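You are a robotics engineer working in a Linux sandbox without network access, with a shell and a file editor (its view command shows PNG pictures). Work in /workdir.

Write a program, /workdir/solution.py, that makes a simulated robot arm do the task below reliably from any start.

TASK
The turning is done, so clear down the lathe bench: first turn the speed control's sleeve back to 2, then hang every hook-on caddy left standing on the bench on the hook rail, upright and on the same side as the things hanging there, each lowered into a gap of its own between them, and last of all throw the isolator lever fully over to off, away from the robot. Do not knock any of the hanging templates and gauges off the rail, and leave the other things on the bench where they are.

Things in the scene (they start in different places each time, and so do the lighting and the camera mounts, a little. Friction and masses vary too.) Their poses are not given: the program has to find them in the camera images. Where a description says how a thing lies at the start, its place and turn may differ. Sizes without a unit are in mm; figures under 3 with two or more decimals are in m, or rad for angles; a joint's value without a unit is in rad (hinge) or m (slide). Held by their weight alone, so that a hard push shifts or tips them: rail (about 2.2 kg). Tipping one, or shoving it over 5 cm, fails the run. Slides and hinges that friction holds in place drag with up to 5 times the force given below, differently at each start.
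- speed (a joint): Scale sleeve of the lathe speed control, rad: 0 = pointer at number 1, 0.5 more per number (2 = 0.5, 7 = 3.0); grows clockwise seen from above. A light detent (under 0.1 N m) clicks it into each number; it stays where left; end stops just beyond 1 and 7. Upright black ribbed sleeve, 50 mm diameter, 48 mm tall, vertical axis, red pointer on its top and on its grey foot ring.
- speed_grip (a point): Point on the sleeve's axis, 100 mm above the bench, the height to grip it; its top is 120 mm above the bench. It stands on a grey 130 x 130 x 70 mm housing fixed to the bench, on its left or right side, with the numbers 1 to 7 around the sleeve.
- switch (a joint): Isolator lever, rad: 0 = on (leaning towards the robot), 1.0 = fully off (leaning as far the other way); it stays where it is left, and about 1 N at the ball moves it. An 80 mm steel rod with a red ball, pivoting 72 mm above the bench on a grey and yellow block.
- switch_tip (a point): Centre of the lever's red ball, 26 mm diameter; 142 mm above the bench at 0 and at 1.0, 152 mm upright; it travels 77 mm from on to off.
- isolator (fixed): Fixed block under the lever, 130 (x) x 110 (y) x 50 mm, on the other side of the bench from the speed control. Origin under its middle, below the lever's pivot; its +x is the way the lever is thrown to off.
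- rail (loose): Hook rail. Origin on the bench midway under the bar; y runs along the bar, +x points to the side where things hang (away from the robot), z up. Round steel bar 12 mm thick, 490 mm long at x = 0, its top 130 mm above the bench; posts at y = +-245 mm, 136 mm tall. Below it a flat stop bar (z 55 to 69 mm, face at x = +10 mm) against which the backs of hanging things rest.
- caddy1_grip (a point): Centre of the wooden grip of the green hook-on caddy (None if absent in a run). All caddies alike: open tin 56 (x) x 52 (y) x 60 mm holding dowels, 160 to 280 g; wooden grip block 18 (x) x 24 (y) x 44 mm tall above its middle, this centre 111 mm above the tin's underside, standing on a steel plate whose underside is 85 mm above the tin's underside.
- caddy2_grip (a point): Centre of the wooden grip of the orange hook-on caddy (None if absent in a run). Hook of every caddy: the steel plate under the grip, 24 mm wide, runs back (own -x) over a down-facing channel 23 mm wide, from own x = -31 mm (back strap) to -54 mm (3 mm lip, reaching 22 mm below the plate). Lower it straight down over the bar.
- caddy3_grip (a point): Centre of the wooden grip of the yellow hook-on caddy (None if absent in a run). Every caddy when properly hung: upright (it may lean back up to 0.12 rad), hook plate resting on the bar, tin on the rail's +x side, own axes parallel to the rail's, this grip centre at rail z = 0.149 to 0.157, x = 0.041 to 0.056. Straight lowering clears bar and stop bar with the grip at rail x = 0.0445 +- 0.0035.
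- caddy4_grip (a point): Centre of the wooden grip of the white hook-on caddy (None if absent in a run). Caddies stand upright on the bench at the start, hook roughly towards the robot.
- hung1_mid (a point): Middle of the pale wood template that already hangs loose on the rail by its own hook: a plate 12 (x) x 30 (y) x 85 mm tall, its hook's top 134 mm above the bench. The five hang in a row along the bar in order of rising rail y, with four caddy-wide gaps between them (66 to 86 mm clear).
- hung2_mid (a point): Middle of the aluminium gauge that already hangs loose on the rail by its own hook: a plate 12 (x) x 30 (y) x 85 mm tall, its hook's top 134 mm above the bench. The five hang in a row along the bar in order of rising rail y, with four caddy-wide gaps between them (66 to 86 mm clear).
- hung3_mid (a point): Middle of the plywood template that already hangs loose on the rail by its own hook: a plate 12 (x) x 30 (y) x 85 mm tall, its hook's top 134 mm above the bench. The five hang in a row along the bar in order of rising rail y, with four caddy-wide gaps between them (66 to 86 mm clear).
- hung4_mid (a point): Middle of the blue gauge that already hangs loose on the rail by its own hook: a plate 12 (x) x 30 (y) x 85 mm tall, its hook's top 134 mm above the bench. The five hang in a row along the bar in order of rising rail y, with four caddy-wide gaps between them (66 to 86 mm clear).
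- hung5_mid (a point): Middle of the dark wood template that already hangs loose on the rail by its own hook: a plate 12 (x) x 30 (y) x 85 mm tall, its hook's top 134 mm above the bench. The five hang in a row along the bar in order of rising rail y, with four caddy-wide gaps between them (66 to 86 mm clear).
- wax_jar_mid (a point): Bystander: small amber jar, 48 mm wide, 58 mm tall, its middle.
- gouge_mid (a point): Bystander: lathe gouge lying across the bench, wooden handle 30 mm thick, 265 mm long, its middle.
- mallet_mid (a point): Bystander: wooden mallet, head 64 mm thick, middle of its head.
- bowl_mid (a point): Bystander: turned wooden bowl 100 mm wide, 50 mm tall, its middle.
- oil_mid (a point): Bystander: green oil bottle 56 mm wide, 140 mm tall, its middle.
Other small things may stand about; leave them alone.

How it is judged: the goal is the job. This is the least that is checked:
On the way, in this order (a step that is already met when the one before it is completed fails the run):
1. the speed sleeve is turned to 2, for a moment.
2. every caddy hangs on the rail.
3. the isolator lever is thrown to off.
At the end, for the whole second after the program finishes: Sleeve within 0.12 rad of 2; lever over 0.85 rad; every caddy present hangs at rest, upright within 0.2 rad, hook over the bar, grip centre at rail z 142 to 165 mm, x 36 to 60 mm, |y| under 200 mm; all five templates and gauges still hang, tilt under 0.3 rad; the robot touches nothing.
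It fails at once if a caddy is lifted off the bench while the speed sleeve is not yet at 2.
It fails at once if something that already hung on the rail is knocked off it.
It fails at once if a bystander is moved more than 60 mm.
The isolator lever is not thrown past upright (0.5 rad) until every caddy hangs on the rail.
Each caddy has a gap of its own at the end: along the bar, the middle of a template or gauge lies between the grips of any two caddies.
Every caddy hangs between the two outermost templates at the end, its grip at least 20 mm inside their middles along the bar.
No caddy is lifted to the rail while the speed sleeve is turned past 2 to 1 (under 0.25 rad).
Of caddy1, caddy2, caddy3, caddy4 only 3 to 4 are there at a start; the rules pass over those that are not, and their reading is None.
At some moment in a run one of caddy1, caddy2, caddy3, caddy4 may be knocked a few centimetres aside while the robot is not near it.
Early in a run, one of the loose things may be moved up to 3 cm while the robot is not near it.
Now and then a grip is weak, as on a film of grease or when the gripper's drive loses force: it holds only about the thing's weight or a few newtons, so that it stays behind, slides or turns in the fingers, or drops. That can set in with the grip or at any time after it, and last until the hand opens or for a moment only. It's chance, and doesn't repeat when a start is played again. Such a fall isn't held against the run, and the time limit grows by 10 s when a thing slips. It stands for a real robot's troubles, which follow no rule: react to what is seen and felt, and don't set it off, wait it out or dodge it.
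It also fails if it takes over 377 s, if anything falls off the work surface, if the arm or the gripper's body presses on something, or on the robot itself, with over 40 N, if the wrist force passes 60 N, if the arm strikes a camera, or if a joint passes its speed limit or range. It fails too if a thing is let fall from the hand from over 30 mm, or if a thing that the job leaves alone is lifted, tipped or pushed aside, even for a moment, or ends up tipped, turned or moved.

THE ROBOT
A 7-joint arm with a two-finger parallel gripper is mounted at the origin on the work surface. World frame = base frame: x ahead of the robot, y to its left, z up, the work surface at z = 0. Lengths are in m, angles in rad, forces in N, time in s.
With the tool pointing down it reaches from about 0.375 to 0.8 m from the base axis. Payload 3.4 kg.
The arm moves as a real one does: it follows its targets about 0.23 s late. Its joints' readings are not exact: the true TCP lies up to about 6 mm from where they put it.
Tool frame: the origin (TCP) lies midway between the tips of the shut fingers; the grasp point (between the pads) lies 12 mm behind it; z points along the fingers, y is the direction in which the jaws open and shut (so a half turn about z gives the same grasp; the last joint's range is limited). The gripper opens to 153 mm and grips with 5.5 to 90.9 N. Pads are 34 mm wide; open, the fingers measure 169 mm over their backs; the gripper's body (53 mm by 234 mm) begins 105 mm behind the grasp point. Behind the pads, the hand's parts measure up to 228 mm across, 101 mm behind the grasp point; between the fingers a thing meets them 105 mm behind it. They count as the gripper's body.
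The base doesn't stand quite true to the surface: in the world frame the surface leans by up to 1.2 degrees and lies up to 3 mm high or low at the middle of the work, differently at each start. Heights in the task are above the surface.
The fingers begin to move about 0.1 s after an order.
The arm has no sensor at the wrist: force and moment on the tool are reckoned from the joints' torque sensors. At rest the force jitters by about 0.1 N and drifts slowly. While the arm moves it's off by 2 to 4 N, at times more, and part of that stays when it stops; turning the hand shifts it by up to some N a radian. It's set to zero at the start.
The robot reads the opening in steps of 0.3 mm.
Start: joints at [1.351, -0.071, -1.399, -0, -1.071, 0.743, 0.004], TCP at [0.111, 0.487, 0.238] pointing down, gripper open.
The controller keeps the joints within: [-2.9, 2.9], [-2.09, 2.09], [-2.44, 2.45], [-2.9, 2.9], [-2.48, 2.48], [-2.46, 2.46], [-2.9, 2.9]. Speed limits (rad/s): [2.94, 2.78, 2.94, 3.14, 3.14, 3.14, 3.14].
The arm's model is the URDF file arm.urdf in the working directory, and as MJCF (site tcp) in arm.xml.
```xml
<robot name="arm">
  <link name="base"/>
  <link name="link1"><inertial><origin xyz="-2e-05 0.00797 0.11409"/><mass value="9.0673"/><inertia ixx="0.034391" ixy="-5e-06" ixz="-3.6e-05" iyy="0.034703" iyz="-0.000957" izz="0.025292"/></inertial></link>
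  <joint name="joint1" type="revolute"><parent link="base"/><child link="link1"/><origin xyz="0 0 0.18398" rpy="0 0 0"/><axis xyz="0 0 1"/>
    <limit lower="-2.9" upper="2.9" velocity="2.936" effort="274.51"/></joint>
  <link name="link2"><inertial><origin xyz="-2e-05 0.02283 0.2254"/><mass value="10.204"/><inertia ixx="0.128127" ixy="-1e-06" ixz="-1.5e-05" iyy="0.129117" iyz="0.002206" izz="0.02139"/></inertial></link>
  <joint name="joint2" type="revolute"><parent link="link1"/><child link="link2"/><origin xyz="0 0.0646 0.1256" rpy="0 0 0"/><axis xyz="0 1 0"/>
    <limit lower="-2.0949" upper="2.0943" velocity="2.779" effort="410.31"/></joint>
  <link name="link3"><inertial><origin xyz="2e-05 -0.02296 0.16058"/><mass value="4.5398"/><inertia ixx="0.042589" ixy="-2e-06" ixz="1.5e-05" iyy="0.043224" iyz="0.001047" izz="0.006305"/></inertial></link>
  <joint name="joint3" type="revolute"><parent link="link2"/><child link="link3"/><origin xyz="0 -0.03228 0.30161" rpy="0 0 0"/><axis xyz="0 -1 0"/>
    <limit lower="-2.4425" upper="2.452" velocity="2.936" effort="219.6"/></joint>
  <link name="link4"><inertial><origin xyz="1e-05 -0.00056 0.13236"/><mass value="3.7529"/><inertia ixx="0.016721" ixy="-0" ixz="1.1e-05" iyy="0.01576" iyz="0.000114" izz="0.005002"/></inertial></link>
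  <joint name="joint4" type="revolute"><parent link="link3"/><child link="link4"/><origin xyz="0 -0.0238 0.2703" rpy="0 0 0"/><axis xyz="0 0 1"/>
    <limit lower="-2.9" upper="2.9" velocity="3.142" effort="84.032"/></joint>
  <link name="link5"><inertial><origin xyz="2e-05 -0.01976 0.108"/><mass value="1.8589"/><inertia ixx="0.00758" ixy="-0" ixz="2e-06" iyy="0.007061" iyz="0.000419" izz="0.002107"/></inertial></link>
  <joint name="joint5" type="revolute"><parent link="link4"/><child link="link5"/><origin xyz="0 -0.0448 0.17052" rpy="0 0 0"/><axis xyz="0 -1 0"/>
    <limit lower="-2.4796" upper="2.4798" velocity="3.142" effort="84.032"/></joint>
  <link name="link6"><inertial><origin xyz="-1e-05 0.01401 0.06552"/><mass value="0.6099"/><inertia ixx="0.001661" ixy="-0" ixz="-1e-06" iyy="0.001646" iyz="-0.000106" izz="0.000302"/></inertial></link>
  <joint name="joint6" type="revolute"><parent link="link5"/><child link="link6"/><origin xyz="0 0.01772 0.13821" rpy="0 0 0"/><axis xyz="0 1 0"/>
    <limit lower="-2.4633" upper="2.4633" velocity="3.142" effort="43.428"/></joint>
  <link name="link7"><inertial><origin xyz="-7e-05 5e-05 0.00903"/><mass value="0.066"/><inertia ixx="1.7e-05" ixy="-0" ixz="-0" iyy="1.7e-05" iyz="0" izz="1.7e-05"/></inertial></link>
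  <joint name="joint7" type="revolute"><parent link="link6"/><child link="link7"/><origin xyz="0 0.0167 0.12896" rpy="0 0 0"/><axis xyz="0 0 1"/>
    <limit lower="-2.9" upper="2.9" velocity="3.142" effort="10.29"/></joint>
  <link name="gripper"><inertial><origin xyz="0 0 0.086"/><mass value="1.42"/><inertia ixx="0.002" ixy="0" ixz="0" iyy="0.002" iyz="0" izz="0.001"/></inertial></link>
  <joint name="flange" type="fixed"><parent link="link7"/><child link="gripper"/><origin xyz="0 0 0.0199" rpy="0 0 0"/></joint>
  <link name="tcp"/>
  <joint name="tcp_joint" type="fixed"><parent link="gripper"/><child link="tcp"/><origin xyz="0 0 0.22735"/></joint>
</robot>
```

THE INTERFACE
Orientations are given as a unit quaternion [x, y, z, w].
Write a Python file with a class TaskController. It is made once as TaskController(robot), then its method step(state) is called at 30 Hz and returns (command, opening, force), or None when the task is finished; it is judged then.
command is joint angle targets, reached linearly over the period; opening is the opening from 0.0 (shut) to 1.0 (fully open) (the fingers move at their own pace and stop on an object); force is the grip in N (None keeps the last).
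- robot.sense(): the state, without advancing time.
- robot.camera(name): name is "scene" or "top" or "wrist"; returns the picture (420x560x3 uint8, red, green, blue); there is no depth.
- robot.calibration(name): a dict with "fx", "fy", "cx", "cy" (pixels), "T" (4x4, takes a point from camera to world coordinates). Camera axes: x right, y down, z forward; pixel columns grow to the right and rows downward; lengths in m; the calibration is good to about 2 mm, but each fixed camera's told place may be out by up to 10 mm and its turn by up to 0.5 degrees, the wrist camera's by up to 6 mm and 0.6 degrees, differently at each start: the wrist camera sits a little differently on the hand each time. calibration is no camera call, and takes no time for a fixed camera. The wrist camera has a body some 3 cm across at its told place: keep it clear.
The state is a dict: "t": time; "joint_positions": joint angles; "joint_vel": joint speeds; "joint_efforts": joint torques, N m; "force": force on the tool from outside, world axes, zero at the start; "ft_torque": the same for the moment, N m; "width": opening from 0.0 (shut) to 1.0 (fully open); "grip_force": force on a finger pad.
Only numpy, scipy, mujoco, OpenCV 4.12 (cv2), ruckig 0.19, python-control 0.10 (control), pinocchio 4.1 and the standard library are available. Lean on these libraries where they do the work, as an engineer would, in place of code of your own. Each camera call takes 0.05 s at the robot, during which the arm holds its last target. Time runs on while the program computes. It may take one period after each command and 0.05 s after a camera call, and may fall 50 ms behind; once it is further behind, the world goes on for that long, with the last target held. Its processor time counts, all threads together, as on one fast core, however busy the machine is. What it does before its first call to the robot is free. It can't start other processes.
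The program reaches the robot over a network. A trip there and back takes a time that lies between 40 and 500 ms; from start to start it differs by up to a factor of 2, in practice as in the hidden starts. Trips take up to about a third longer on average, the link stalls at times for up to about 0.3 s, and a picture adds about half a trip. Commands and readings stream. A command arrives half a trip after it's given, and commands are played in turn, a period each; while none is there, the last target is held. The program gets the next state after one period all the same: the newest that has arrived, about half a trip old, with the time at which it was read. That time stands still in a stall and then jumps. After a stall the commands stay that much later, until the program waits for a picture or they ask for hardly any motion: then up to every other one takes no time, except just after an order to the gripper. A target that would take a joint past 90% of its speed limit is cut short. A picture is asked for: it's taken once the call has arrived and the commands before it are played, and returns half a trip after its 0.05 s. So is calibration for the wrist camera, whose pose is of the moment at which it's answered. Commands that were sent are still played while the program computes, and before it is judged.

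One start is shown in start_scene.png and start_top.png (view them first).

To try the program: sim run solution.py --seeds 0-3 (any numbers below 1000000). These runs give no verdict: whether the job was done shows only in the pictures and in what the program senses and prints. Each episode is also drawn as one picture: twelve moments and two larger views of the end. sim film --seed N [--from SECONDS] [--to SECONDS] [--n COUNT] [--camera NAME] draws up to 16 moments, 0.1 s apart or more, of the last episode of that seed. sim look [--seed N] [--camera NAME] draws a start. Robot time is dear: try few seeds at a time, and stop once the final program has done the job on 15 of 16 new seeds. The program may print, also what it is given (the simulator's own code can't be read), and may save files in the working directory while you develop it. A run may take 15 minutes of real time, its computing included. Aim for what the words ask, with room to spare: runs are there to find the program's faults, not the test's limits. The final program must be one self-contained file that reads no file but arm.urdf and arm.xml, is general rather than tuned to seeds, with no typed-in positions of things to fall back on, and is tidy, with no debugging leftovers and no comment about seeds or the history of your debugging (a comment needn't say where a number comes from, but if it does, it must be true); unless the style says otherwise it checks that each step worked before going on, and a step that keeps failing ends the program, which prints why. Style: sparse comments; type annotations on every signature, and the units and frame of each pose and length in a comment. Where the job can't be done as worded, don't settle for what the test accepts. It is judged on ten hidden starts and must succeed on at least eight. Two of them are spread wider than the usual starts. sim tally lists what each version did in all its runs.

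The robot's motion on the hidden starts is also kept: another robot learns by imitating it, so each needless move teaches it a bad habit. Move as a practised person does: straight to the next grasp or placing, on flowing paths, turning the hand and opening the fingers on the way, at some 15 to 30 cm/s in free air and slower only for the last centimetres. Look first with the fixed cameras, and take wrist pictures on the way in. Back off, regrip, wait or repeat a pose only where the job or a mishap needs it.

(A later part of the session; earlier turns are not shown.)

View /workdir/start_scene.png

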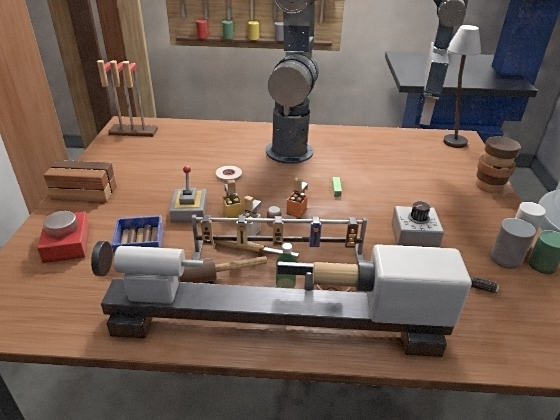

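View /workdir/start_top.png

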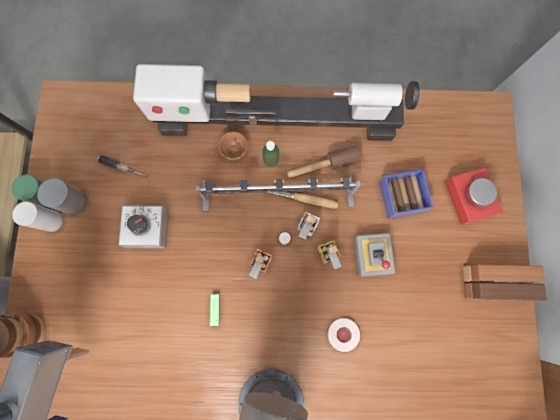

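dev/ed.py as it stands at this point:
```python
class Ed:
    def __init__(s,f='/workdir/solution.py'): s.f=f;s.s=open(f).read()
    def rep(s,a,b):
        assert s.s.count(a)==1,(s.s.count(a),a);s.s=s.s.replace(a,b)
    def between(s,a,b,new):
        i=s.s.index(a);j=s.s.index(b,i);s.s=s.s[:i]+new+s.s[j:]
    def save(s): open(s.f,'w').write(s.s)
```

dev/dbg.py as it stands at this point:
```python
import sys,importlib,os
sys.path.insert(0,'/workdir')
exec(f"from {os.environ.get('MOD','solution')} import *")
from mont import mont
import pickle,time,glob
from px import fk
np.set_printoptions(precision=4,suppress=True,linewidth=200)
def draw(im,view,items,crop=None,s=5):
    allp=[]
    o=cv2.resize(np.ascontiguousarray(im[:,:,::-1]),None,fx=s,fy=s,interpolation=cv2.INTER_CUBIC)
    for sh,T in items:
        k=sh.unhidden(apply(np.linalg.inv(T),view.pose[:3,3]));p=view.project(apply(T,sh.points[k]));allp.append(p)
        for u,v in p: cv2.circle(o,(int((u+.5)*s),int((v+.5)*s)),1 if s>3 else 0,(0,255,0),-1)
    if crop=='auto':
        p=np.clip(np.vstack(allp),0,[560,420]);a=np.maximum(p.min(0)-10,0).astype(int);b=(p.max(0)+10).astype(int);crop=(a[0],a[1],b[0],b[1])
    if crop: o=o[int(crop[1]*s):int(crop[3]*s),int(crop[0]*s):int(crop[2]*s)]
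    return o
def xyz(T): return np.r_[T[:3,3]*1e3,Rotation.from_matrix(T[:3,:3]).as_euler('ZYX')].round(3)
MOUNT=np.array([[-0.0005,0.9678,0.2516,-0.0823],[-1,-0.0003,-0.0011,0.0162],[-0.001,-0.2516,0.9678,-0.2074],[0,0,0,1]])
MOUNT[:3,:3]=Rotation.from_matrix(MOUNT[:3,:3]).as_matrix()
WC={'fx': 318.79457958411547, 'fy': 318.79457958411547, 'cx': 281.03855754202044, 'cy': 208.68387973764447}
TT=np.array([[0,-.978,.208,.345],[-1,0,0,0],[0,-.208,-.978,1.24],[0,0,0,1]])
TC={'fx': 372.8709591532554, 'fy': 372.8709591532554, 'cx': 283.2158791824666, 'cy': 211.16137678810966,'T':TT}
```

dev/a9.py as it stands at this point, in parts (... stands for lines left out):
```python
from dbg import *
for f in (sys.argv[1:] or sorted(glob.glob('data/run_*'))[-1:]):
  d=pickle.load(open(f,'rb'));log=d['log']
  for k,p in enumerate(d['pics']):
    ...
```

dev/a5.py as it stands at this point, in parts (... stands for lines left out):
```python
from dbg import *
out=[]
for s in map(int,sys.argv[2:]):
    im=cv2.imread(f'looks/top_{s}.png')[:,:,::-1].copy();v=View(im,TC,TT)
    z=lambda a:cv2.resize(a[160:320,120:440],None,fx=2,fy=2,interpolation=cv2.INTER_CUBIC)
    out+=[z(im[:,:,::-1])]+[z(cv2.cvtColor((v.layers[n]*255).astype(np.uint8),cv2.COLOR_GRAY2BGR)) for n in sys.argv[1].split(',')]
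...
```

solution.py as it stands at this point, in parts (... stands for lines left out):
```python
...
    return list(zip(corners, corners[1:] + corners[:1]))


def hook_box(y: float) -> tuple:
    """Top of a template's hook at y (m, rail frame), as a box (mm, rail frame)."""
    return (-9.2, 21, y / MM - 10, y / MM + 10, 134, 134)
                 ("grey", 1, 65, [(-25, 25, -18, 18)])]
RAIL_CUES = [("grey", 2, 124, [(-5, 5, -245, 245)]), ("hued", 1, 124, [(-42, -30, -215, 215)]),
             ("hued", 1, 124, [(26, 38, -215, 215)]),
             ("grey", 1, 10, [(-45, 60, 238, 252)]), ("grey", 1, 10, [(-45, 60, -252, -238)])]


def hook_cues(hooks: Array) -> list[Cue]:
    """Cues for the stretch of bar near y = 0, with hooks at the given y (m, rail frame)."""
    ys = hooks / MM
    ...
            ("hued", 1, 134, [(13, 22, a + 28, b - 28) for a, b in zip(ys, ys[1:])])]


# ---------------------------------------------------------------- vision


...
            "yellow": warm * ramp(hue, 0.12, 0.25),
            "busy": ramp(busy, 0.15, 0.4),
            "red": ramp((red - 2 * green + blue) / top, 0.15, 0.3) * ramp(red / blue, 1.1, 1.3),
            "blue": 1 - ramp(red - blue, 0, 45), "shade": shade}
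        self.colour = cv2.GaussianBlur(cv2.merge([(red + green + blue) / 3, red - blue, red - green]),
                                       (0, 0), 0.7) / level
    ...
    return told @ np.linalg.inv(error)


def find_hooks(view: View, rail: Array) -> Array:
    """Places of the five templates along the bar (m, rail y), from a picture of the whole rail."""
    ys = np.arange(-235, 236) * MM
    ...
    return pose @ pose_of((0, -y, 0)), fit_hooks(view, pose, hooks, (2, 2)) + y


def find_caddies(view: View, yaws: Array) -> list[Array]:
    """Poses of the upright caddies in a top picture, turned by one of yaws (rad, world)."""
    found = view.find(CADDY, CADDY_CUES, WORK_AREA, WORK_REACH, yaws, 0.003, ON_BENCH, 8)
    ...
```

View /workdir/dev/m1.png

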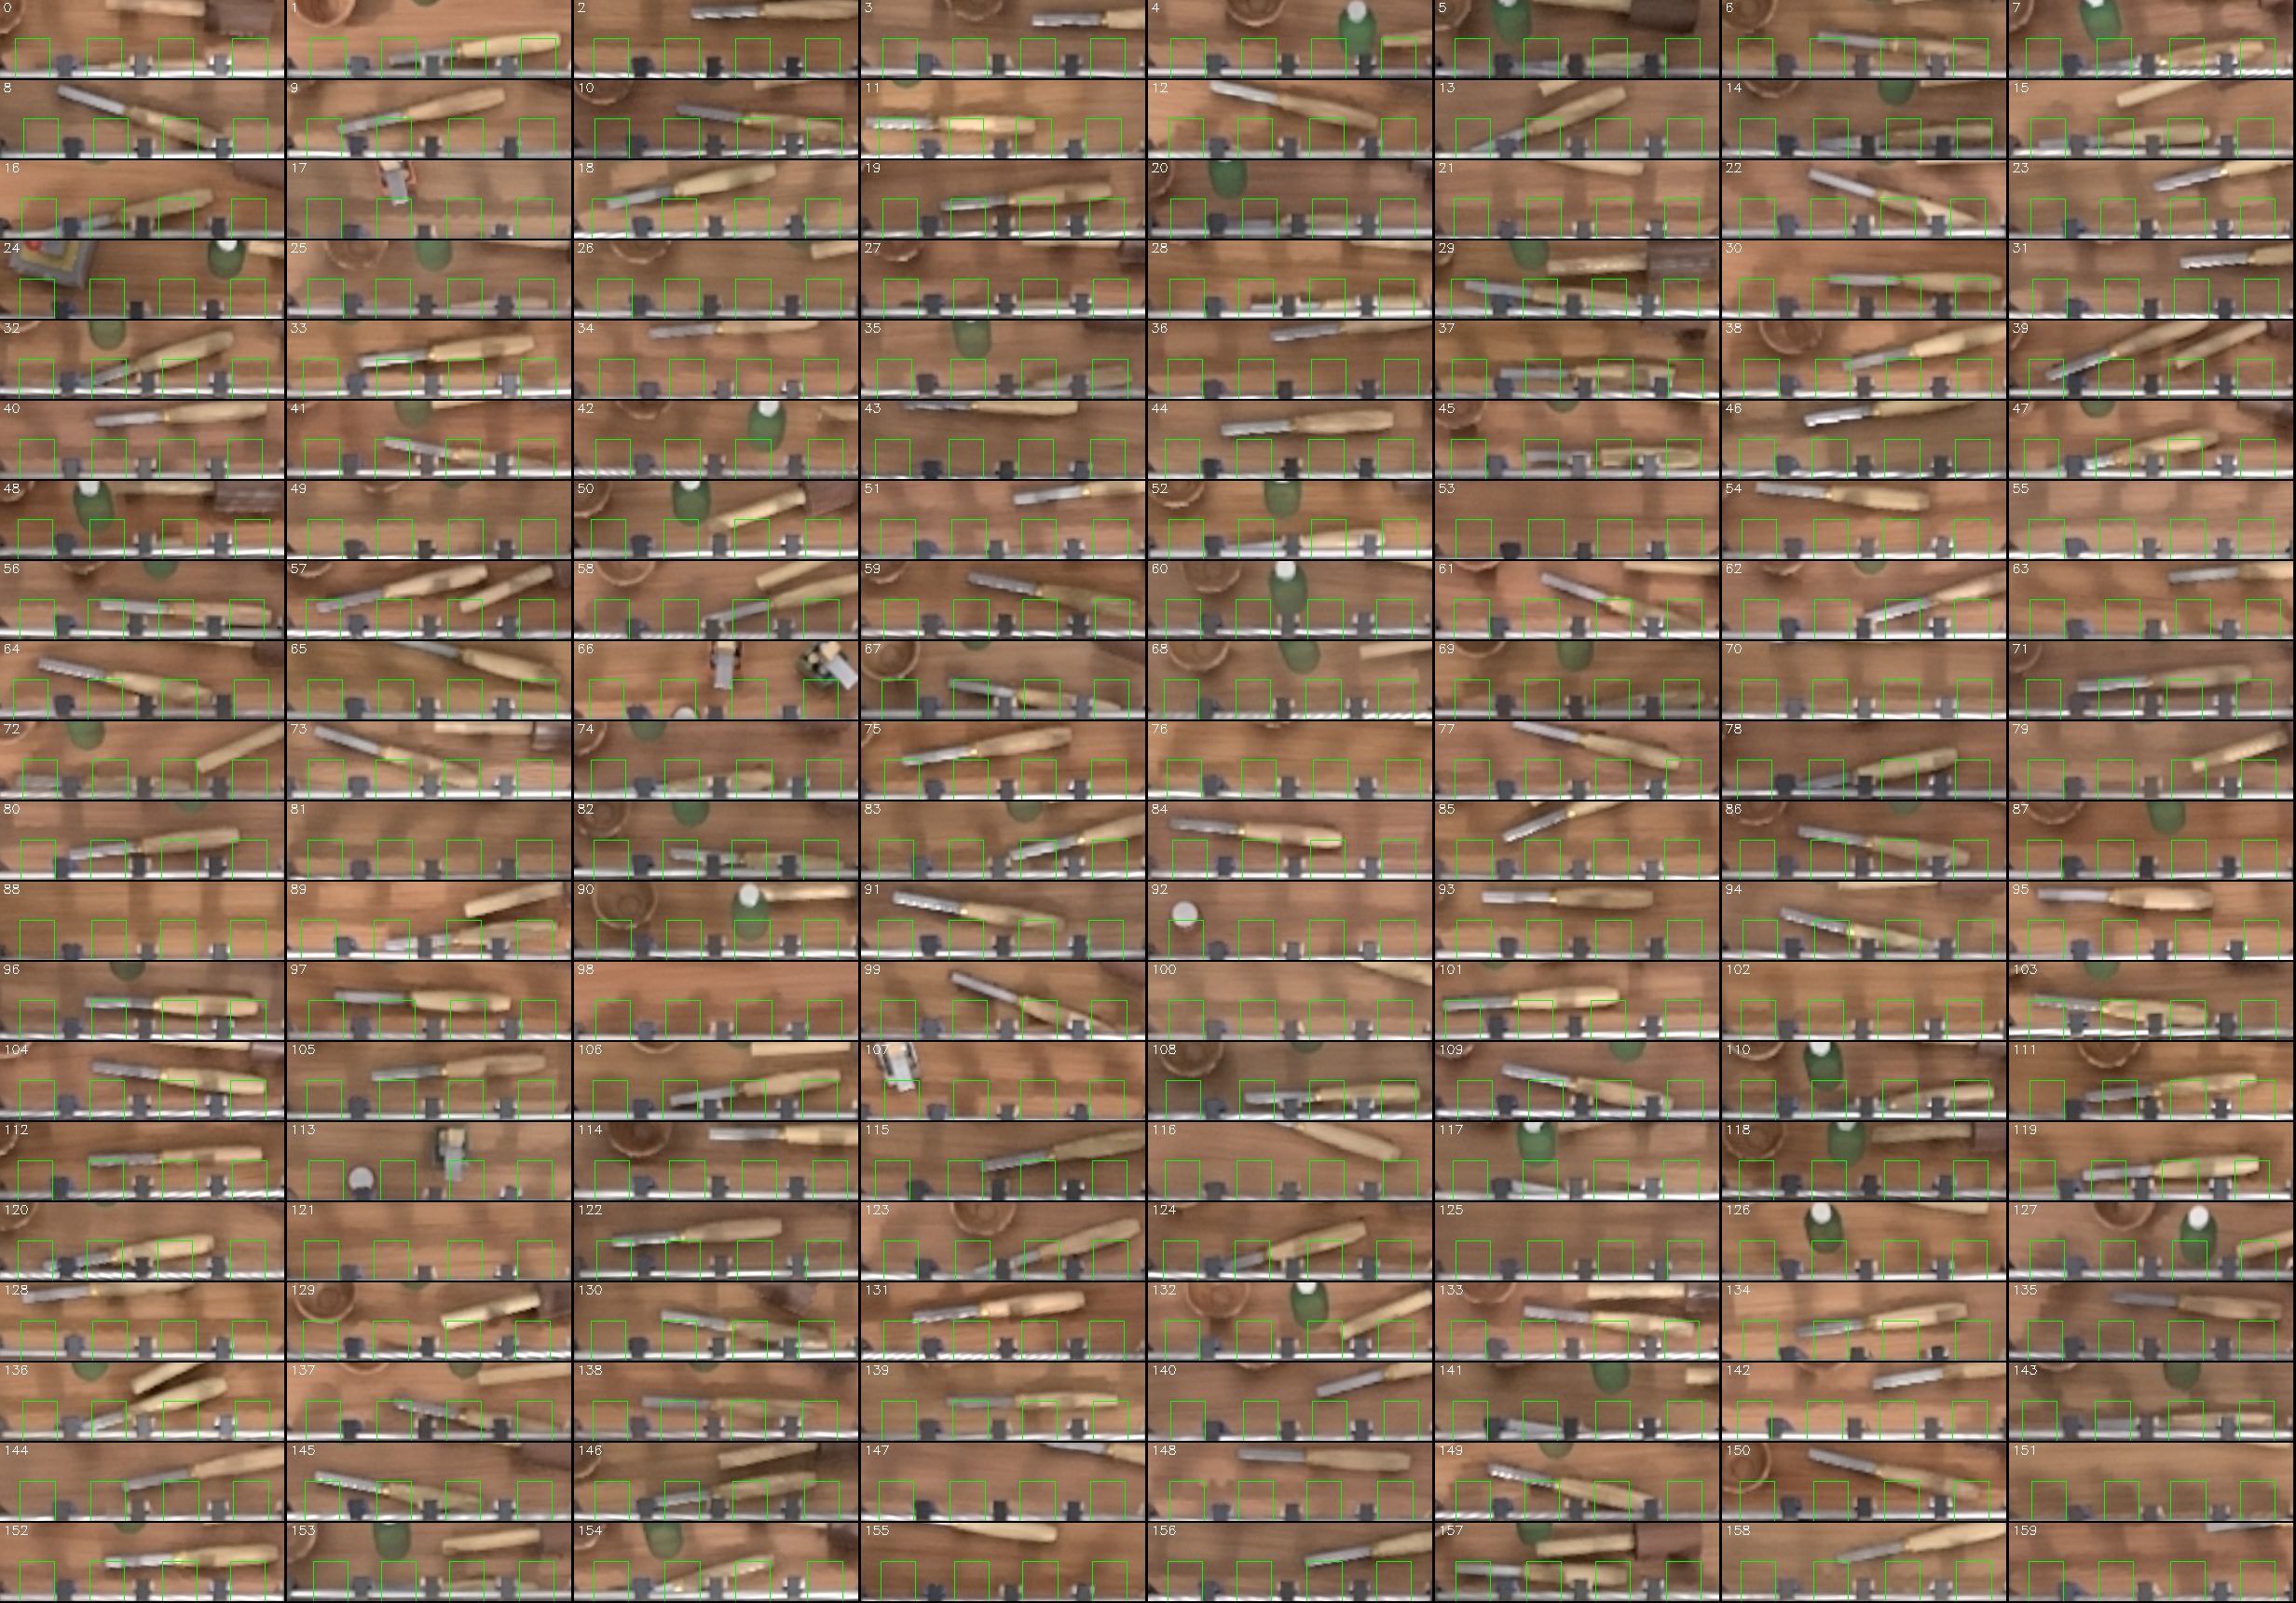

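```bash
cd /workdir/dev; python - <<'E'
from ed import *
e=Ed()
# models
e.rep('''def hook_box(''','''def circle(radius: float, z: float) -> list:
    """Sides of a near circle at height z (mm, own frame)."""
    corners = [(radius * np.cos(a), radius * np.sin(a), z) for a in np.linspace(0, 2 * np.pi, 17)]
    return list(zip(corners, corners[1:]))


def hook_box(''')
e.between("def hook_cues","# ---------------------------------------------------------------- vision",'''BAR_CUES = [("grey", 2, 124, [(-5, 7, -150, 150)]), ("hued", 1, 124, [(-13, -8, -150, 150)]),
            ("hued", 0.5, 124, [(17, 22, -150, 150)])]

# Round things that can stand where a caddy should hang: radius (m), and the edges and cues of the white top.
CROWDERS = {
    "oil bottle": (0.028, Shape([], circle(14.8, 140), 2.0),
                   [("steel", 1, 140, [(-9, 9, -9, 9)]), ("green", 1, 60, ring(22, 22, 10))]),
    "wax jar": (0.024, Shape([], circle(20, 58), 2.0),
                [("steel", 2, 58, [(-13, 13, -13, 13)]), ("hued", 1, 58, ring(28, 28, 5))])}


''')
e.rep('''("grey", 1, 10, [(-45, 60, -252, -238)])]


BAR''','''("grey", 1, 10, [(-45, 60, -252, -238)])]
BAR''')
e.rep('''            "blue": 1 -''','''            "green": ramp((green - np.maximum(red, blue)) / green, -0.05, 0.1),
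            "blue": 1 -''')
e.between("def find_hooks","def find_caddies",'''def hook_evidence(view: View, rail: Array, ys: Array) -> Array:
    """How much each of ys (m, rail y, 1 mm apart) looks like the middle of a hook: dull grey across the bar."""
    across = np.arange(-8, 21) * MM
    seen = view.plan(view.free, rail, across, ys, 0.134).mean(0) > 0.9
    grey = view.plan(view.layers["grey"], rail, across, ys, 0.134)
    shine = view.plan(view.layers["shade"], rail, across[3:14], ys, 0.134).max(0)
    bar = seen & (grey[3:14].mean(0) > 0.5)
    if bar.sum() < 40:
        raise Failure("the rail's bar cannot be seen")
    lid = grey.mean(0) * (0.3 + ramp(np.percentile(shine[bar], 65) - shine, 0.0, 0.4))
    return np.convolve(seen * (lid - 0.6), np.r_[np.full(8, -0.5), np.ones(21), np.full(8, -0.5)], "same")


def find_hooks(view: View, rail: Array) -> Array:
    """Places of the five templates along the bar (m, rail y), from a picture of the whole rail."""
    ys = np.arange(-238, 239) * MM
    evidence = hook_evidence(view, rail, ys)
    chains = [(value, [i]) for i, value in enumerate(evidence)]
    for _ in range(4):  # neighbours hang 96 to 116 mm apart
        ends = [max(chains[max(i - 120, 0):max(i - 92, 0)], default=(-np.inf, [])) for i in range(len(ys))]
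        chains = [(total + evidence[i], chain + [i]) for i, (total, chain) in enumerate(ends)]
    return ys[max(chains)[1]]


def refit_rail(view: View, rail: Array, hooks: Array, bench: Bench) -> tuple[Array, Array] | None:
    """The rail's pose and its hooks (m, rail y) from a wrist picture taken above the hanging side."""
    y = np.clip((np.linalg.inv(rail) @ view.pose)[1, 3], -0.1, 0.1)  # m, middle of the stretch in sight
    pose, _ = view.search(BAR_CUES, bench.under(rail @ pose_of((0, y, 0))), (0.045, 0.002),
                          np.arange(-0.15, 0.16, 0.0125), 0.0015, pull=0.03)[0]
    ys, hooks = np.arange(-420, 421) * MM, hooks - y
    evidence = hook_evidence(view, pose, ys)
    shifts = np.arange(-48, 49) * MM
    shift = shifts[np.argmax([np.interp(hooks + shift, ys, evidence).clip(0).sum() for shift in shifts])]
    pose, y = pose @ pose_of((0, shift, 0)), y
    ys = ys - shift
    greyness = cv2.GaussianBlur(view.layers["grey"], (0, 0), 1.0)
    pose, _ = view.fit(rail_outline(hooks), pose, (0.003, 0, 0, 0, 0, 0.02), (4, 3), greyness)
    seen = np.zeros(len(hooks), bool)
    for i, guess in enumerate(hooks):
        near = abs(ys - guess) < 0.012
        middle = ys[near][evidence[near].argmax()]
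        lid, support = view.fit(Shape([hook_box(middle)], spacing=1.5), pose, (0.001, 0.003, 0, 0, 0, 0), (3, 2, 2))
        if evidence[near].max() > 5 and support > 0.5:
            hooks[i], seen[i] = middle + (np.linalg.inv(pose) @ lid)[1, 3], True
    pose, support = view.fit(rail_outline(hooks), pose, (0.002, 0.002, 0.002, 0.004, 0.008, 0.02), (3, 2, 2))
    return (pose @ pose_of((0, -y, 0)), hooks + y) if seen.any() and support > 0.45 else None


def find_crowders(view: View, rail: Array, cell: float) -> dict[str, Array]:
    """Centres (m, rail x and y) of the round things seen standing on the rail's hanging side."""
    found = {}
    for name, (_, shape, cues) in CROWDERS.items():
        pose, score = view.find(shape, cues, rail @ pose_of((0.08, 0, 0)), (0.07, 0.24), np.zeros(1), cell,
                                (0.005, 0.005, 0, 0, 0, 0), 2)[0]
        if score > 0.6:
            found[name] = (np.linalg.inv(rail) @ pose)[:2, 3]
    return found


''')
e.rep("pose, y = pose @ pose_of((0, shift, 0)), y\n    ys = ys - shift","pose, ys = pose @ pose_of((0, shift, 0)), ys - shift")
e.save()
E
cat > a12.py <<'E'
from dbg import *
rng=np.random.default_rng(0);out=[]
for f in sorted(glob.glob('data/run_*')):
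    d=pickle.load(open(f,'rb'));top=[p for p in d['pics'] if p['cam']=='top'][0];v=View(top['im'],d['cal']['top'],d['cal']['top']['T'])
    r=v.find(rail_shape([]),RAIL_CUES,WORK_AREA,(.3,.3),np.arange(-.6,.61,.03),.005,ON_BENCH)[0][0];hk=find_hooks(v,r);print(f,(hk*1e3).round(1),find_crowders(v,r,.002))
    for p in d['pics']:
        if 'hold' not in p: continue
        T=fk(p['q']);res=[]
        for k in range(5):
            v=View(p['im'],WC,T@p['mount']);v.hide(hand_shape(p['w']),T);v.hide(CADDY,T@p['hold'])
            for g in p['filled']: v.hide(CADDY,p['rail1']@pose_of((.043,hk[g:g+2].mean(),.045)))
            t=time.process_time();g=p['rail1']@pose_of((*(rng.uniform(-.03,.03,2)*(k>0)),0),rng.uniform(-.07,.07)*(k>0));b=Bench();b.note(p['rail1'],.001)
            o=refit_rail(v,g,hk,b);t=time.process_time()-t
            if o is None: res.append([np.nan]*3);continue
            y=(np.linalg.inv(o[0])@T)[1,3];j=np.searchsorted(o[1],y);res.append(apply(o[0],(0,o[1][j-1:j+1].mean(),.13))*1e3)
            if k==0: r0=o;out.append(draw(p['im'],v,[(rail_outline(o[1]),o[0])],(200,0,340,330),3.01))
        t1=time.process_time();cr=find_crowders(v,r0[0],.002)
        print('   ',xyz(r0[0]),(r0[1]*1e3-hk*1e3).round(1),np.ptp(res,axis=0).round(1),round(t,2),round(time.process_time()-t1,2),cr)
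mont([cv2.resize(o,None,fx=.6,fy=.6,interpolation=cv2.INTER_AREA) for o in out],8,'m1.png')
E
python a12.py
cat > a13.py <<'E'
from dbg import *
for s in range(160):
    v=View(cv2.imread(f'looks/top_{s}.png')[:,:,::-1].copy(),TC,TT);r=v.find(rail_shape([]),RAIL_CUES,WORK_AREA,(.3,.3),np.arange(-.6,.61,.03),.005,ON_BENCH)[0][0];hk=find_hooks(v,r)*1e3
    o=[]
    for n,(_,sh,cues) in CROWDERS.items():
        p,q=v.find(sh,cues,r@pose_of((.08,0,0)),(.07,.24),np.zeros(1),.002,(.005,.005,0,0,0,0),2)[0];l=xyz(np.linalg.inv(r)@p)[:2].round()
        if q>.35 and l[0]<125: o.append((n,round(q,2),l))
    if o or np.diff(hk).min()<95 or np.diff(hk).max()>117: print(s,np.diff(hk),o)
E
python a13.py
```

View /workdir/dev/m1.png

```text
data/run_129211735.pkl [-211. -109.    0.  104.  212.] {'oil bottle': array([ 0.0823, -0.0972])}
    [639.944  92.658   1.411   0.077   0.017   0.   ] [ 0.  -0.3  0.   0.   0. ] [0.  0.5 0. ] 0.18 0.02 {'oil bottle': array([ 0.0808, -0.0975])}
    [638.768  92.439   2.385   0.076   0.022  -0.001] [ 0.   0.   0.1 -0.4  0. ] [0.  0.2 0.2] 0.17 0.02 {}
data/run_160535551.pkl [-214. -103.    0.  104.  210.] {}
    [616.877 115.203  -3.569   0.031  -0.001   0.   ] [ 0.   0.   0.  -1.4  1.1] [0.  0.5 0.2] 0.18 0.02 {}
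    [617.209 114.758  -2.96    0.031  -0.001  -0.   ] [0.  0.  0.3 1.  0. ] [0.  0.3 0.1] 0.17 0.02 {}
    [618.664 115.598  -2.444   0.029  -0.003   0.002] [-0.   0.7 -0.6 -0.  -0. ] [0.  0.3 0.8] 0.16 0.02 {}
data/run_168914804.pkl [-216. -112.    0.  102.  215.] {}
    [585.3    32.93   -0.759  -0.027   0.005  -0.001] [ 0.  -0.   0.   0.  -0.1] [0.  0.4 2.1] 0.17 0.02 {}
    [587.25   33.217  -1.353  -0.024   0.011   0.001] [0.  0.  0.6 0.5 0. ] [0.  0.4 0.6] 0.16 0.02 {}
    [587.406  33.248  -0.396  -0.023   0.012   0.001] [0.  0.8 0.3 0.  0. ] [0.  0.5 0. ] 0.17 0.02 {}
data/run_169455515.pkl [-213.  -99.    4.  104.  208.] {'oil bottle': array([0.1019, 0.0983])}
    [662.027 -35.073   0.073  -0.067   0.      0.   ] [0.  0.  0.  0.  0.4] [0.1 0.3 0.7] 0.17 0.02 {}
    [662.582 -35.467   1.354  -0.061   0.017   0.   ] [0.  0.  0.  0.7 0.3] [0.  0.2 0.1] 0.16 0.02 {'oil bottle': array([0.102 , 0.0991])}
    [663.399 -36.499  -0.273  -0.064   0.009  -0.   ] [ 0. -1.  1.  2.  0.] [0.1 1.3 1. ] 0.17 0.02 {}
    [665.123 -38.363  -2.022  -0.069   0.009   0.   ] [0.  0.6 3.2 0.  0. ] [0.1 0.3 0.4] 0.16 0.02 {}
data/run_9936121832.pkl [-217. -111.   -5.   98.  208.] {}
    [636.261  17.098  -1.282  -0.007   0.01    0.   ] [0.  0.4 0.1 0.  0. ] [1.  0.5 0.3] 0.17 0.02 {}
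    [634.769  18.943  -1.202  -0.008   0.013  -0.   ] [ 0.  -0.  -0.   0.2  0.6] [0.  0.4 0.2] 0.16 0.02 {}
    [634.479  17.579  -0.974  -0.017   0.004   0.   ] [ 0.  -0.  -0.   0.   1.4] [0.1 0.4 0.6] 0.2 0.02 {}
0 [111. 111. 106. 114.] [('wax jar', 0.75, array([  27., -114.]))]
1 [106. 105. 103. 110.] [('wax jar', 0.62, array([ 24., 108.]))]
2 [102. 111. 100. 111.] [('wax jar', 0.43, array([  10., -238.]))]
3 [110. 102. 103. 106.] [('wax jar', 0.52, array([ 27., 118.]))]
4 [101. 108. 103. 108.] [('oil bottle', 0.98, array([ 82., -98.])), ('wax jar', 0.53, array([ 108., -104.]))]
5 [114. 104. 102. 104.] [('oil bottle', 0.96, array([103., 100.])), ('wax jar', 0.45, array([20., 38.]))]
6 [114. 104. 105. 108.] [('wax jar', 0.6, array([  25., -235.]))]
7 [101. 110. 110. 104.] [('oil bottle', 0.97, array([103.,  77.])), ('wax jar', 0.65, array([  29., -109.]))]
8 [102. 109. 100. 119.] [('wax jar', 0.65, array([  21., -119.]))]
9 [103. 111. 103. 107.] [('wax jar', 0.51, array([  21., -230.]))]
10 [101. 110. 108. 100.] [('wax jar', 0.63, array([  31., -231.]))]
11 [110. 102.  99. 111.] [('wax jar', 0.58, array([  20., -107.]))]
12 [104. 113. 101. 107.] [('wax jar', 0.57, array([  22., -115.]))]
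13 [108. 108. 100. 112.] [('wax jar', 0.67, array([  24., -115.]))]
14 [110. 103. 114. 105.] [('wax jar', 0.6, array([23., 26.]))]
15 [108. 103. 105.  99.] [('wax jar', 0.61, array([ 22., 144.]))]
16 [113. 105. 101. 103.] [('wax jar', 0.54, array([21., 75.]))]
17 [106. 108. 102. 106.] [('wax jar', 0.51, array([   9., -244.]))]
18 [103. 113. 103. 106.] [('wax jar', 0.48, array([  10., -238.]))]
19 [107. 103. 104. 109.] [('wax jar', 0.54, array([  23., -228.]))]
20 [106.  98. 113. 101.] [('oil bottle', 0.97, array([109.,  93.])), ('wax jar', 0.63, array([  26., -113.]))]
21 [105. 102. 106. 114.] [('wax jar', 0.67, array([  18., -116.]))]
22 [104. 104. 105. 111.] [('wax jar', 0.5, array([26., -2.]))]
23 [103. 106. 105. 101.] [('wax jar', 0.64, array([ 20., 114.]))]
24 [106. 107. 104. 105.] [('oil bottle', 0.75, array([ 106., -125.])), ('wax jar', 0.42, array([ 124., -129.]))]
25 [108. 109. 104.  98.] [('oil bottle', 0.92, array([121.,  -3.])), ('wax jar', 0.42, array([  19., -241.]))]
26 [ 99. 114.  98. 104.] [('wax jar', 0.52, array([ 23., 109.]))]
27 [105. 108. 100. 112.] [('wax jar', 0.66, array([  28., -115.]))]
28 [ 99. 108. 106. 103.] [('wax jar', 0.65, array([ 23., 113.]))]
29 [114. 105. 101. 112.] [('oil bottle', 0.95, array([124.,  77.])), ('wax jar', 0.58, array([  27., -103.]))]
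30 [103. 106. 112. 109.] [('wax jar', 0.48, array([ 24., 118.]))]
31 [105. 104. 107. 107.] [('wax jar', 0.52, array([  22., -109.]))]
32 [110. 101. 112. 108.] [('oil bottle', 0.68, array([124.,  55.]))]
33 [112. 108. 106. 115.] [('wax jar', 0.7, array([  26., -119.]))]
34 [108.  96. 102. 117.] [('wax jar', 0.7, array([  20., -112.]))]
35 [111. 102. 112. 110.] [('oil bottle', 0.66, array([111.,  48.]))]
36 [104. 115. 103. 109.] [('wax jar', 0.63, array([  20., -116.]))]
37 [101. 109. 110. 110.] [('wax jar', 0.56, array([  23., -124.]))]
38 [116. 105. 107. 105.] [('wax jar', 0.57, array([ 24., 109.]))]
39 [104. 104. 106. 103.] [('wax jar', 0.65, array([  30., -226.]))]
40 [104. 102. 102. 114.] [('wax jar', 0.67, array([  23., -109.]))]
41 [116. 105. 107. 105.] [('wax jar', 0.64, array([  28., -108.]))]
42 [109. 112. 100. 108.] [('oil bottle', 0.88, array([ 90., -73.])), ('wax jar', 0.63, array([ 28., 111.]))]
43 [113. 104. 104. 115.] [('wax jar', 0.73, array([  19., -113.]))]
44 [106. 104. 112. 103.] [('wax jar', 0.5, array([  22., -111.]))]
45 [113.  98. 116. 102.] [('wax jar', 0.62, array([32., -4.]))]
46 [108. 107. 111. 106.] [('wax jar', 0.68, array([ 26., 115.]))]
47 [113. 105. 110. 110.] [('wax jar', 0.68, array([  27., -110.]))]
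48 [110. 107. 110. 106.] [('oil bottle', 0.83, array([90., 75.])), ('wax jar', 0.7, array([  30., -116.]))]
49 [116. 111.  99. 108.] [('wax jar', 0.55, array([  20., -112.]))]
50 [112. 102. 108. 113.] [('oil bottle', 0.89, array([99., 40.])), ('wax jar', 0.66, array([  28., -112.]))]
51 [109. 108. 103. 106.] [('wax jar', 0.66, array([19.,  5.]))]
52 [105. 109. 109. 102.] [('oil bottle', 0.75, array([110.,  12.])), ('wax jar', 0.7, array([  26., -117.]))]
53 [107. 102. 103. 116.] [('wax jar', 0.65, array([  19., -118.]))]
54 [107. 106. 102. 118.] [('wax jar', 0.7, array([  25., -113.]))]
55 [105. 102. 108. 105.] [('wax jar', 0.63, array([ 24., 114.]))]
56 [104. 110. 101. 104.] [('wax jar', 0.65, array([  25., -106.]))]
57 [110. 109. 102. 109.] [('wax jar', 0.66, array([  27., -117.]))]
58 [115. 100. 109.  97.] [('wax jar', 0.53, array([  21., -101.]))]
59 [114. 104. 102. 109.] [('wax jar', 0.59, array([ 28., 107.]))]
60 [102. 106. 108. 101.] [('oil bottle', 0.81, array([84.,  5.])), ('wax jar', 0.66, array([  31., -108.]))]
61 [108. 104. 112. 101.] [('wax jar', 0.69, array([  24., -109.]))]
62 [103. 106. 104. 109.] [('wax jar', 0.62, array([  24., -112.]))]
63 [105. 105. 107. 115.] [('wax jar', 0.6, array([  21., -116.]))]
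65 [115. 106. 100. 112.] [('wax jar', 0.66, array([  22., -110.]))]
66 [114. 104. 110. 103.] [('wax jar', 0.81, array([ 9., 48.]))]
67 [102. 108. 106. 108.] [('wax jar', 0.72, array([  28., -231.]))]
68 [116. 103. 106. 104.] [('oil bottle', 0.69, array([120., -12.])), ('wax jar', 0.62, array([  30., -233.]))]
69 [105. 106. 101. 110.] [('oil bottle', 0.68, array([120.,   6.]))]
70 [105. 116.  97. 115.] [('wax jar', 0.68, array([  25., -121.]))]
71 [107. 104. 102. 112.] [('wax jar', 0.67, array([  30., -108.]))]
72 [105. 106. 102. 109.] [('wax jar', 0.47, array([ 25., 138.]))]
73 [111. 106. 101. 102.] [('wax jar', 0.74, array([  27., -112.]))]
74 [ 99. 111. 105. 115.] [('wax jar', 0.69, array([  26., -120.]))]
75 [108. 102. 102. 113.] [('wax jar', 0.58, array([  21., -113.]))]
76 [113. 108. 108. 117.] [('wax jar', 0.52, array([  21., -237.]))]
77 [105. 108. 102. 110.] [('wax jar', 0.55, array([  21., -119.]))]
78 [115. 106. 111. 105.] [('wax jar', 0.64, array([  24., -108.]))]
79 [100. 109. 108. 111.] [('wax jar', 0.63, array([  22., -116.]))]
80 [106. 106. 107. 102.] [('wax jar', 0.63, array([  30., -229.]))]
81 [108. 105. 101. 107.] [('wax jar', 0.57, array([  23., -112.]))]
82 [112. 105. 100. 108.] [('wax jar', 0.6, array([ 31., -19.]))]
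83 [110. 104. 111.  98.] [('wax jar', 0.69, array([  32., -233.]))]
84 [105. 107.  99. 114.] [('wax jar', 0.75, array([  24., -118.]))]
85 [113. 102. 102. 113.] [('wax jar', 0.76, array([  21., -109.]))]
86 [109. 107. 106. 103.] [('wax jar', 0.66, array([  27., -109.]))]
87 [ 98. 113. 107. 108.] [('oil bottle', 0.86, array([116., -22.])), ('wax jar', 0.45, array([  31., -241.]))]
88 [111. 102. 106. 112.] [('wax jar', 0.71, array([  17., -113.]))]
89 [112. 103. 114. 105.] [('wax jar', 0.6, array([24., 45.]))]
90 [101. 105. 102. 106.] [('oil bottle', 0.76, array([ 77., -49.])), ('wax jar', 0.65, array([  28., -110.]))]
91 [114. 106. 103. 109.] [('wax jar', 0.66, array([  30., -227.]))]
92 [105. 108. 105. 109.] [('wax jar', 0.99, array([ 79., 159.]))]
93 [107. 107.  99. 110.] [('wax jar', 0.53, array([  23., -116.]))]
94 [110. 108. 105. 111.] [('wax jar', 0.63, array([  23., -114.]))]
95 [101. 106. 112. 113.] [('wax jar', 0.59, array([ 22., 103.]))]
96 [ 98. 109. 103. 113.] [('wax jar', 0.65, array([  26., -118.]))]
97 [106. 108. 102. 114.] [('wax jar', 0.63, array([ 23., 101.]))]
98 [107. 105. 108. 103.] [('wax jar', 0.73, array([ 19., 108.]))]
99 [110. 100. 106. 113.] [('wax jar', 0.69, array([  21., -110.]))]
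100 [106.  99. 107. 107.] [('wax jar', 0.53, array([ 21., 109.]))]
101 [115. 107. 110. 110.] [('wax jar', 0.55, array([  28., -235.]))]
102 [104. 103. 105. 100.] [('wax jar', 0.64, array([  24., -103.]))]
103 [117.  98. 109. 108.] [('wax jar', 0.58, array([  28., -104.]))]
104 [108. 107. 102. 108.] [('wax jar', 0.59, array([  26., -115.]))]
105 [106. 104. 103. 116.] [('wax jar', 0.73, array([  24., -113.]))]
106 [109. 106.  98. 112.] [('wax jar', 0.67, array([  23., -104.]))]
107 [105. 103.  98. 120.] [('wax jar', 0.53, array([ 75., 156.]))]
108 [114. 102. 110. 110.] [('wax jar', 0.74, array([  23., -107.]))]
109 [115.  98. 106. 107.] [('wax jar', 0.53, array([  30., -233.]))]
110 [116.  99. 114. 102.] [('oil bottle', 0.89, array([94., 62.])), ('wax jar', 0.62, array([ 24., 113.]))]
111 [111.  99. 105. 110.] [('wax jar', 0.55, array([  22., -107.]))]
112 [105. 104. 113. 102.] [('wax jar', 0.66, array([ 25., 119.]))]
113 [101. 106.  99. 115.] [('wax jar', 0.56, array([ 41., 103.]))]
114 [107. 109. 108. 116.] [('wax jar', 0.72, array([ 29., 111.]))]
115 [112. 104. 115.  99.] [('wax jar', 0.49, array([ 20., -98.]))]
116 [108. 113. 105. 109.] [('wax jar', 0.61, array([  20., -117.]))]
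117 [105. 107. 104. 108.] [('oil bottle', 0.97, array([100.,  64.])), ('wax jar', 0.67, array([  26., -110.]))]
118 [104. 104. 112. 107.] [('oil bottle', 0.91, array([100.,  31.]))]
119 [108. 109. 105. 107.] [('wax jar', 0.51, array([  25., -104.]))]
120 [112. 105. 106. 105.] [('wax jar', 0.51, array([  26., -111.]))]
121 [ 97. 115. 105. 103.] [('wax jar', 0.73, array([ 16., 116.]))]
122 [100. 108. 107. 112.] [('wax jar', 0.66, array([  27., -120.]))]
123 [110.  97. 110. 103.] [('wax jar', 0.5, array([  30., -241.]))]
124 [105. 107. 112. 102.] [('wax jar', 0.61, array([23., -3.]))]
125 [103. 105. 106. 111.] [('wax jar', 0.65, array([  23., -122.]))]
126 [102. 107. 106. 110.] [('oil bottle', 0.57, array([86., 62.])), ('wax jar', 0.69, array([  23., -116.]))]
127 [101. 110. 105. 108.] [('oil bottle', 0.84, array([ 75., -68.])), ('wax jar', 0.61, array([102., -74.]))]
128 [103. 108. 100. 116.] [('wax jar', 0.58, array([ 28., 100.]))]
129 [ 97. 112. 104. 109.] [('wax jar', 0.7, array([  29., -115.]))]
130 [100. 101. 111. 103.] [('wax jar', 0.66, array([  29., -221.]))]
131 [116.  97. 105. 107.] [('wax jar', 0.7, array([  24., -109.]))]
132 [111. 102. 111. 102.] [('oil bottle', 0.79, array([ 98., -27.])), ('wax jar', 0.71, array([ 27., 123.]))]
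133 [103. 109. 107. 104.] [('wax jar', 0.6, array([ 23., 122.]))]
134 [119. 111.  97. 115.] []
135 [114. 100. 110. 102.] [('wax jar', 0.47, array([  25., -104.]))]
136 [ 99. 115. 102. 107.] [('wax jar', 0.63, array([  25., -124.]))]
137 [108. 105. 106. 105.] [('wax jar', 0.41, array([  23., -238.]))]
138 [107. 108. 103. 110.] [('wax jar', 0.62, array([  29., -109.]))]
139 [105. 108.  97. 115.] [('wax jar', 0.57, array([  24., -109.]))]
140 [114. 101. 107. 111.] [('wax jar', 0.58, array([  21., -105.]))]
141 [107. 110. 106. 102.] [('oil bottle', 0.97, array([123., -48.]))]
142 [116. 106. 111. 101.] [('wax jar', 0.6, array([ 24., 124.]))]
143 [100. 113. 105. 113.] [('wax jar', 0.52, array([23., 65.]))]
144 [100. 112. 106. 104.] [('wax jar', 0.69, array([  24., -113.]))]
145 [111. 105. 103. 111.] [('wax jar', 0.6, array([  23., -111.]))]
146 [112. 103. 100. 112.] [('wax jar', 0.52, array([  25., -113.]))]
147 [113. 102. 107. 105.] [('wax jar', 0.43, array([  19., -242.]))]
148 [112. 103. 100. 110.] [('wax jar', 0.65, array([ 18., 105.]))]
149 [115. 104. 104. 104.] [('wax jar', 0.45, array([  23., -108.]))]
150 [105. 106. 104. 116.] [('wax jar', 0.66, array([ 28., 108.]))]
151 [114.  94. 103. 113.] [('wax jar', 0.51, array([  17., -101.]))]
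152 [ 98. 107. 109. 104.] [('wax jar', 0.56, array([  21., -114.]))]
153 [104. 105.  98. 108.] [('oil bottle', 0.75, array([109.,  57.]))]
154 [108. 108. 104. 111.] [('oil bottle', 0.73, array([116.,  81.])), ('wax jar', 0.72, array([  28., -115.]))]
155 [111. 101. 107. 111.] [('wax jar', 0.73, array([  19., -117.]))]
156 [110. 100. 111.  97.] [('wax jar', 0.65, array([  26., -225.]))]
157 [111. 102. 105. 109.] [('wax jar', 0.5, array([  26., -111.]))]
158 [106. 108. 107. 111.] [('wax jar', 0.65, array([  24., -114.]))]
159 [105. 105. 110. 101.] [('wax jar', 0.7, array([  20., -108.]))]
```

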